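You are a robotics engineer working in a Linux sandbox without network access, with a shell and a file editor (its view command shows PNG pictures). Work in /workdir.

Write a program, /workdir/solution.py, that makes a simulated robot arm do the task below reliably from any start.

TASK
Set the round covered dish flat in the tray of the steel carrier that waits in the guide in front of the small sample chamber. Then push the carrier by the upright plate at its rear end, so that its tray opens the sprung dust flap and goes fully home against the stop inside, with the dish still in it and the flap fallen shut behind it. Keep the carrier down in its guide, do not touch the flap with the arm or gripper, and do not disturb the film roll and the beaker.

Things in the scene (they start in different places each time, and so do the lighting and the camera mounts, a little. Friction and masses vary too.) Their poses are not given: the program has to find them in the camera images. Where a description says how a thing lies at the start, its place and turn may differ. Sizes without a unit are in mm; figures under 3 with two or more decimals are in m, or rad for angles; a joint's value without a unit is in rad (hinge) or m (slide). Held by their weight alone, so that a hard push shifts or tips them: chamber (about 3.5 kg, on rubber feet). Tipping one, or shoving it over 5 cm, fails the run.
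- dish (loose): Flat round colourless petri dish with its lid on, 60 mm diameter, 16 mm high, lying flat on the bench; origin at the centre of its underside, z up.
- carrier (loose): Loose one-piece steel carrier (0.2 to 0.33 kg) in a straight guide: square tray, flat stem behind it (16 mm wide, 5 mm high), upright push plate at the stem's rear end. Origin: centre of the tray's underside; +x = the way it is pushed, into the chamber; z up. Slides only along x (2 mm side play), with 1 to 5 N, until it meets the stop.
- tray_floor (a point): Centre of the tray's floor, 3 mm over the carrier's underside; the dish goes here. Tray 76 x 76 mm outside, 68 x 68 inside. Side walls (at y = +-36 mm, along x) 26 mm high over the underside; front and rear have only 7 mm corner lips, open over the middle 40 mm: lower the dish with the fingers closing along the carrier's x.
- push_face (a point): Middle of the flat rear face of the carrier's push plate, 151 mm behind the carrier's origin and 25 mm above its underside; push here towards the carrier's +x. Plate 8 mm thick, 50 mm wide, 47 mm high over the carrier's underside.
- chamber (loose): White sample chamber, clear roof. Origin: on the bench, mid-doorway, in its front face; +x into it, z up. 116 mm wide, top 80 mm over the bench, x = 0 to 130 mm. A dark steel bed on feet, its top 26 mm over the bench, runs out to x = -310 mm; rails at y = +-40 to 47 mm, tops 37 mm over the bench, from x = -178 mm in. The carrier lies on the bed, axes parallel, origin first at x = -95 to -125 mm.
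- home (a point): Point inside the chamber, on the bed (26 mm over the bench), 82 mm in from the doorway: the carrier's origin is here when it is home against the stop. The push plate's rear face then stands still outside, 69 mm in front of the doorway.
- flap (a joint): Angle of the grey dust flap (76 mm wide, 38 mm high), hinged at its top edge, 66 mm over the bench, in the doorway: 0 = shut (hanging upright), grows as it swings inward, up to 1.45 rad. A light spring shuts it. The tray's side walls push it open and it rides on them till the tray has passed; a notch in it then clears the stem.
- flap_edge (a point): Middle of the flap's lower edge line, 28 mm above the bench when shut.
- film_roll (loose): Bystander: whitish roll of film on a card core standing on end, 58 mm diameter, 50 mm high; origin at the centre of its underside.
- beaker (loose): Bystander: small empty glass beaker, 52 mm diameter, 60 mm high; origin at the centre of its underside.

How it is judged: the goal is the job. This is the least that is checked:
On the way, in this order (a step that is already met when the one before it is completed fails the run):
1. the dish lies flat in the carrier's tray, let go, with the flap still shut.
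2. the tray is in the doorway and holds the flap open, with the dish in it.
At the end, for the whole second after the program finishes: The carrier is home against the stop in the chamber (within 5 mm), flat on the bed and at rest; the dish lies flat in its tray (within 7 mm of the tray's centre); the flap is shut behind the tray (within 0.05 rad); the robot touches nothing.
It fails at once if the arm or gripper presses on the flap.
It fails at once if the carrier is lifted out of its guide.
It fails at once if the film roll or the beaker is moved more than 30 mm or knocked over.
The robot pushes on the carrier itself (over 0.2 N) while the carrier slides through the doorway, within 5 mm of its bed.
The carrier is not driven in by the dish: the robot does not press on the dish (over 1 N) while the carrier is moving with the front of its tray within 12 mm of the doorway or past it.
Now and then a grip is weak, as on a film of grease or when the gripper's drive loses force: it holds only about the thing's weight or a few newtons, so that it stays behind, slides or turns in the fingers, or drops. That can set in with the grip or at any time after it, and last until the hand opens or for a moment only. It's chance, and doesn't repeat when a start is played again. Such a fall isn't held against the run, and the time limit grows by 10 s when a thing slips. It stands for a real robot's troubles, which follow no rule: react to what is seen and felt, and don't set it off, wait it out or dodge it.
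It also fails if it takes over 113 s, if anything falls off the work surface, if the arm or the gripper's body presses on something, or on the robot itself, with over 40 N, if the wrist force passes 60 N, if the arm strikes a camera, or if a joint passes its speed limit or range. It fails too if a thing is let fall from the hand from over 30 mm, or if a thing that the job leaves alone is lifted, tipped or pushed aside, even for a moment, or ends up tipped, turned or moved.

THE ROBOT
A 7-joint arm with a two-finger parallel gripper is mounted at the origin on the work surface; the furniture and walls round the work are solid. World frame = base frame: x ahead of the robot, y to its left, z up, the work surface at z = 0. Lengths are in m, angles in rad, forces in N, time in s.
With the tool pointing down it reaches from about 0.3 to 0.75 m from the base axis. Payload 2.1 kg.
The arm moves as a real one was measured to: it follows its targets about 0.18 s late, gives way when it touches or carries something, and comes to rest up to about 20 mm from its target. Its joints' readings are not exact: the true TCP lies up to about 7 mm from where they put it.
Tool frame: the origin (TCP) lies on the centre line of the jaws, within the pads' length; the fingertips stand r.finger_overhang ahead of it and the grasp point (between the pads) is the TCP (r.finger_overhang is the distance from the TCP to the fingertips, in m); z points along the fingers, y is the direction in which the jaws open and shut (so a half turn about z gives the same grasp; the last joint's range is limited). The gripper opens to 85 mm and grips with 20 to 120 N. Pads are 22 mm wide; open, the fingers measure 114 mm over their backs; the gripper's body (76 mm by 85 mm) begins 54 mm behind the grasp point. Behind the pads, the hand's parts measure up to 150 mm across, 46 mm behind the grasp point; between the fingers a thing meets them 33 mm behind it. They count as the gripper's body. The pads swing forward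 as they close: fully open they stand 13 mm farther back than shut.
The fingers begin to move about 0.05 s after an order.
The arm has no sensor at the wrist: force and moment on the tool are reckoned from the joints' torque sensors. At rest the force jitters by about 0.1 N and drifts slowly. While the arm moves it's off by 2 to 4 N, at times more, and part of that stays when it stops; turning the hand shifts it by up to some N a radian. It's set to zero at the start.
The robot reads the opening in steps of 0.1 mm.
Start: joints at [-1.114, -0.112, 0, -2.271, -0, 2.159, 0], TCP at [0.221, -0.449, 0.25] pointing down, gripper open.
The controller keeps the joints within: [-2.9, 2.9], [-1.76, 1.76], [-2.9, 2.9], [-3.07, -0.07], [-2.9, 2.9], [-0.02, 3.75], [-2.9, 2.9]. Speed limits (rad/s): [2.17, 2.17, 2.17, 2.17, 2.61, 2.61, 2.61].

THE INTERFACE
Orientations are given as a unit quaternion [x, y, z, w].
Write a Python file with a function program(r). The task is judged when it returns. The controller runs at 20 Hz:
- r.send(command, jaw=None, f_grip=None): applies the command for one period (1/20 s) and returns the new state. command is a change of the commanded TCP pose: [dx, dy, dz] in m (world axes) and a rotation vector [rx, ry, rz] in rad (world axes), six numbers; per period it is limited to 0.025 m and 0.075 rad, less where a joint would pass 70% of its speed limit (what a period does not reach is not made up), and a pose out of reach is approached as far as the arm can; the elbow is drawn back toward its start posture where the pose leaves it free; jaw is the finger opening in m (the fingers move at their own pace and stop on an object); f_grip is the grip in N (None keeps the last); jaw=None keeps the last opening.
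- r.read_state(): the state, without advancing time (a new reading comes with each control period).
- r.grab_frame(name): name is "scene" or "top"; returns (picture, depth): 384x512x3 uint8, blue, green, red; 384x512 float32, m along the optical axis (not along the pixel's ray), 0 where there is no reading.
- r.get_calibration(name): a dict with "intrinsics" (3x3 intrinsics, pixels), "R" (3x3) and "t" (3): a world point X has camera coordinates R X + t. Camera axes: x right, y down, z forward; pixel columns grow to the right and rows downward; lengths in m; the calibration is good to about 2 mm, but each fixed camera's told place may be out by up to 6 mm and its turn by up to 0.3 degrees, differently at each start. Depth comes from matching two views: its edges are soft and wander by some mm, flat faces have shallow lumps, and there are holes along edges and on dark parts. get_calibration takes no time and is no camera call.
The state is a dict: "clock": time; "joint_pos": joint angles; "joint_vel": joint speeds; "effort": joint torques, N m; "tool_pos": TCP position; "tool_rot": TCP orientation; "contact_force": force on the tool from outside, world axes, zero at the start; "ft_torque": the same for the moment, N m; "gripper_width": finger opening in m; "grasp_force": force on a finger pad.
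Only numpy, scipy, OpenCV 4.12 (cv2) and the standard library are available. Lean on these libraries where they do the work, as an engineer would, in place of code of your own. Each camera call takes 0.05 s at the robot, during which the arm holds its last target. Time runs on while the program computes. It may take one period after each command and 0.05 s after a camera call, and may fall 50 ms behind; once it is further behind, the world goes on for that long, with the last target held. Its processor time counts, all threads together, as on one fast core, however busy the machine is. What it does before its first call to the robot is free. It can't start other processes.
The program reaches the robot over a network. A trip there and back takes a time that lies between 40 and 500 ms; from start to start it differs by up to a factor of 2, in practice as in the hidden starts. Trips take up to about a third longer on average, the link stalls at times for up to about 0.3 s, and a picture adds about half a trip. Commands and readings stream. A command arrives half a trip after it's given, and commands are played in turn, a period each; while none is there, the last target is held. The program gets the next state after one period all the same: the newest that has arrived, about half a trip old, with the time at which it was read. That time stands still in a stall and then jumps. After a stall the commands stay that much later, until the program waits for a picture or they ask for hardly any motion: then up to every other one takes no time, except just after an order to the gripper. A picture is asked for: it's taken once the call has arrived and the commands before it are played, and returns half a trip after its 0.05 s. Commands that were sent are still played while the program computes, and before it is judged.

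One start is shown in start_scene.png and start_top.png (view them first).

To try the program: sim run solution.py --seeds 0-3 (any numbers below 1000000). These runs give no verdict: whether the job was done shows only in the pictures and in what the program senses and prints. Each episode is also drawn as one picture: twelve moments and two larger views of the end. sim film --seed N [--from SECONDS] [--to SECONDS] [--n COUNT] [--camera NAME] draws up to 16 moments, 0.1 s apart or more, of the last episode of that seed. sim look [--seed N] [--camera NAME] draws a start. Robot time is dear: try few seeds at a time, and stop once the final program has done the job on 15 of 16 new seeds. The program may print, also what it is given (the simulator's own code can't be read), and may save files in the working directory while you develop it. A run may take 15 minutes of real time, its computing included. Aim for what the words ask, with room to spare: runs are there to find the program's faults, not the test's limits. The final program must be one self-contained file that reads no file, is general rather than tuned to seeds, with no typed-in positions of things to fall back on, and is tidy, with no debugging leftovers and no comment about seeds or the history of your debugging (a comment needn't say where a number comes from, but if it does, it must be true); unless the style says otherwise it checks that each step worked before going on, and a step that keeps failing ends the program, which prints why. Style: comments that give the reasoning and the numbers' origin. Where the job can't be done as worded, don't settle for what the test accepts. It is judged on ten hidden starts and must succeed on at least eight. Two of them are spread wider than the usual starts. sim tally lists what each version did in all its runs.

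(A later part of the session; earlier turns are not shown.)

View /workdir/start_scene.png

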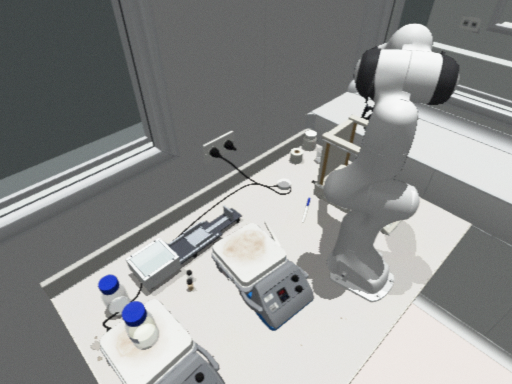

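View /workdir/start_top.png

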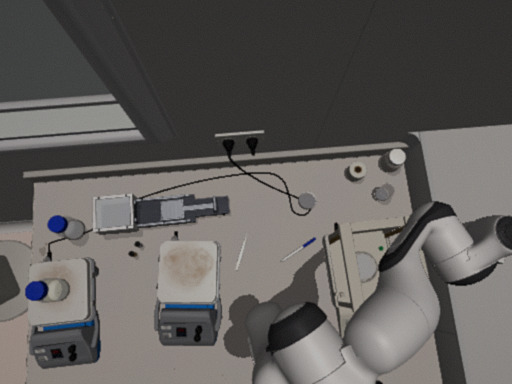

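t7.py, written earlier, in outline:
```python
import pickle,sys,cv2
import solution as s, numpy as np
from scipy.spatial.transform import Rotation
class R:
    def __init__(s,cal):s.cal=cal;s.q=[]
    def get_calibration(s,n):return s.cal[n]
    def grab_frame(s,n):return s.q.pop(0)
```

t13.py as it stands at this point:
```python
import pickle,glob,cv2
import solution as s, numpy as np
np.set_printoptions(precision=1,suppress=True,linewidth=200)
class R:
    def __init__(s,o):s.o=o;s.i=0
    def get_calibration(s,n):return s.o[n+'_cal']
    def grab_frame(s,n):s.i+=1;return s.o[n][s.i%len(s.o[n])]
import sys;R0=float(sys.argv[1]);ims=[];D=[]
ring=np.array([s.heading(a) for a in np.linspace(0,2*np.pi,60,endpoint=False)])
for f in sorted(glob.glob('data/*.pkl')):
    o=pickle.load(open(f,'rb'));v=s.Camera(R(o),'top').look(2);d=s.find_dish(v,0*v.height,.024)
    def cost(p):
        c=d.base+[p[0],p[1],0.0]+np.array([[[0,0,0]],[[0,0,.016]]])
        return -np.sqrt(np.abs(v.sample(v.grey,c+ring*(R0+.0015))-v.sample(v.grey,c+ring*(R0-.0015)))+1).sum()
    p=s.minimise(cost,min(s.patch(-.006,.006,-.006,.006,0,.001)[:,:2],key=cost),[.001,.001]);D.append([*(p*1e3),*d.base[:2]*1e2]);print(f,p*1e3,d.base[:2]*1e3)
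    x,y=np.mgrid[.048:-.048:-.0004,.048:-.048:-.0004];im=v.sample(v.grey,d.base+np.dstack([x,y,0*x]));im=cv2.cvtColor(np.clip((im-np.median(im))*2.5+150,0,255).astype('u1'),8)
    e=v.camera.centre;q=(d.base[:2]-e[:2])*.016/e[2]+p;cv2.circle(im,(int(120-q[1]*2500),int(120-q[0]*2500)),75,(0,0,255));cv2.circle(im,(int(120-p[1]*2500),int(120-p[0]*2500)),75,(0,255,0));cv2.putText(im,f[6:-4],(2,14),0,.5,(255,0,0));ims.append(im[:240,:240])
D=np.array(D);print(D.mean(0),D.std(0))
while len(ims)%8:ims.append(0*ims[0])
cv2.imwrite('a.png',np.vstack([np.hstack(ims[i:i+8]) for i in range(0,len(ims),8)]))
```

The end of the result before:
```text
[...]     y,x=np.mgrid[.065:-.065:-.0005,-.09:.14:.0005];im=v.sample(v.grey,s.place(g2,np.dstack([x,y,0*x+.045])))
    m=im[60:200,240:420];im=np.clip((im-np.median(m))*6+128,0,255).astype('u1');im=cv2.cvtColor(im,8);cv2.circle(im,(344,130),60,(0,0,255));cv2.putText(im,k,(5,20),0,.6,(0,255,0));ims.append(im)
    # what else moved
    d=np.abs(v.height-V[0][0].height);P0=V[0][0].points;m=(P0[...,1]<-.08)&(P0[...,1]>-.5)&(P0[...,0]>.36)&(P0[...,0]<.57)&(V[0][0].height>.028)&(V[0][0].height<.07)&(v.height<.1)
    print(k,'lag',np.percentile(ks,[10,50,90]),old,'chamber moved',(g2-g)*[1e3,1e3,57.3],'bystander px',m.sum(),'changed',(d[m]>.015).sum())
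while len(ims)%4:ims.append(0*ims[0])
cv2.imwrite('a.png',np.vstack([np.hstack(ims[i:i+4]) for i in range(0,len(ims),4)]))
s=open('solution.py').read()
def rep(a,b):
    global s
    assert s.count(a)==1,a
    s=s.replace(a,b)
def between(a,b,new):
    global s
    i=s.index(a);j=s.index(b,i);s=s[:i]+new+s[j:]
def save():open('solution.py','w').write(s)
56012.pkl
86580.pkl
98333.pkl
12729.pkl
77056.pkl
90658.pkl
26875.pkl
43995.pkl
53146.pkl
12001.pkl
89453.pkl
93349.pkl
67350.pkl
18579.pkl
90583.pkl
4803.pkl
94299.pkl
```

```bash
cd /workdir && sed -n 624,636p solution.py; sed -n 796,900p solution.py; cat > t13.py <<'E'
from t7 import *
V=load('86580');g,c=s.find_carrier(V[0][0],s.find_guide(V[0][0]));looks=[v for v,st in V[1:] if st is None]
print(g,c,len(looks))
ims=[]
for v in looks[1:]:
    g2=s.refind_guide(v,g)
    xs=np.arange(-.13,.10,.01)
    print(np.array([v.sample(v.height,s.place(s.slid(g2,x),s.PLATE_TOP)).mean() for x in xs]))
    ims.append(v.grey.astype('u1'))
cv2.imwrite('a.png',np.hstack(ims))
E
python3 t13.py
```

View /workdir/a.png

```text

        # For the push the pads' edges face the plate and the wrist's handle faces the robot. The
        # hand leans 10 degrees away from the wall's plugs, and 8 degrees back, so that only the
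        # fingertips touch, low down, where they cannot pitch the carrier up.
        self.forward = heading(self.guide[2])
        outward = outward_yaw(self.guide)
        self.push_turn = (outward - np.pi / 2) * UP - np.radians(10) * heading(outward) - np.radians(8) * self.forward

    def run(self):
        arm, grasp = self.arm, plan_grasp(self.dish, self.carrier, self.obstacles)
        arm.move(at_height(arm.target, OVER_BALANCE_Z), jaw=OPENING)
        arm.move(at_height(HUB, OVER_BALANCE_Z), grasp.turn * UP, speed=0.28)
        for _ in range(4):

        start = tcp_for(slide - 0.030)
        arm.move(HUB, self.push_turn, jaw=0.0)
        for point in route(start):
            arm.move(point)
        free = arm.force

        def blocked():
            return arm.force[2] - free[2] > 8.0

        def drag():
            return (free - arm.force) @ forward

        def jammed():       # sliding takes 5 N at the most, and the flap a little more
            return drag() > 15.0

        # Sideways drift of the fingers on the plate steers the tray into a rail. So the trim works
        # at half gain, which does not overshoot, and rests across the guide up to the doorway. It
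        # never works upward on the plate, where it would lift the carrier's tail.
        sideways = 0.5 * only(np.cross(UP, forward))
        if arm.move(start, speed=0.035, stop=blocked, trimmed=0.5 * ALL):
            arm.move(tcp_for(slide), speed=0.016, steady=True, trimmed=0.5 * ALL)
            if slide < AT_DOOR + 0.010:
                arm.move(tcp_for(max(slide, AT_DOOR - 0.008)), speed=0.03, steady=True, stop=jammed, trimmed=only(forward))
                # Lean on the doorway until the tray is in, or stalls under about 7 N.
                for depth in (0.013, 0.019):
                    arm.move(tcp_for(AT_DOOR + depth), speed=0.02, steady=True, stop=jammed, trimmed=NONE)
                    entered = arm.hold(arm.lag + 0.2, until=lambda: tray_x() > AT_DOOR + 0.007)
                    if entered or drag() > 6.0:
                        break
                if not entered:
                    self.ease_past_jamb()
            drags = deque([0.0], maxlen=20)

            def stuck():
                drags.append(drag())
                return jammed()

            def at_stop():
                return drag() > max(np.median(drags), 3.0) + extra_force and tray_x() > HOME - 0.008 or drag() > 18.0

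            # Creep the last part, until the arm stalls. With the lag it adds some 5 N more, which
            # is well short of shifting the 3.5 kg chamber on its rubber feet.
            if tray_x() > AT_DOOR + 0.004 and arm.move(tcp_for(max(slide, HOME - 0.006)), speed=0.04,
                                                       steady=True, stop=stuck, trimmed=sideways):
                arm.move(tcp_for(HOME + 0.026), speed=0.010, steady=True, stop=at_stop, trimmed=sideways)
            arm.hold(0.2)
            arm.give_way(only(forward))
            arm.move(arm.target - 0.025 * forward + 0.006 * UP, speed=0.04, trimmed=NONE)
        self.to_hub(self.push_turn)
        arm.hold(0.2)

    def ease_past_jamb(self):
        """Free a tray that stalls at the doorway, without pushing harder.

        A tray that is about 1 mm or more off the middle catches a jamb with its front corner.
        Dragging the plate towards that side swings the corner clear, and the push that is kept up
        then slips it in. The side cannot be felt reliably, so both are tried in turn.
        """
        arm, middle, caught = self.arm, self.arm.target, self.arm.pos
        print(f"{arm.state['clock']:.0f} s: the tray has caught at the doorway; easing it past")
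        outward = heading(outward_yaw(self.guide))

        def freed():
            return (arm.pos - caught) @ self.forward > 0.0035

        # The plate has some 5 mm to swing. The wider sways allow for fingers that slip on it, which
        # brings them nearer the caught side and so betters their lever; turning the hand does too.
        for swing in (0.007, -0.007, 0.013, -0.013):
            side = np.sign(swing) * outward
            twist = np.radians(6) * np.cross(side, self.forward)
            # Joint friction and the arm's give swallow up to 30 mm of the target's travel (measured).
            arm.move(middle + (abs(swing) + 0.030) * side, self.push_turn + twist, speed=0.012, steady=True,
                     trimmed=NONE, stop=lambda: freed() or (arm.pos - caught) @ side > abs(swing))
            arm.move(middle, self.push_turn, speed=0.04, steady=True, trimmed=NONE)
            if freed():
                break
        arm.move(middle + 0.006 * self.forward, speed=0.02, steady=True, trimmed=NONE)
        arm.hold(arm.lag)


def program(r):
    try:
        Job(r).run()
    except StepFailed as trouble:
        print(f"Stopped: {trouble}")
[0.447 0.346 1.533] [0.442 0.232 1.533] 3
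[0.122 0.026 0.028 0.027 0.028 0.026 0.027 0.025 0.025 0.023 0.024 0.024 0.024 0.025 0.026 0.028 0.026 0.026 0.027 0.025 0.03  0.061 0.041]
[0.116 0.026 0.027 0.027 0.027 0.028 0.027 0.027 0.027 0.025 0.024 0.026 0.027 0.027 0.029 0.029 0.028 0.027 0.027 0.025 0.029 0.06  0.046]
```

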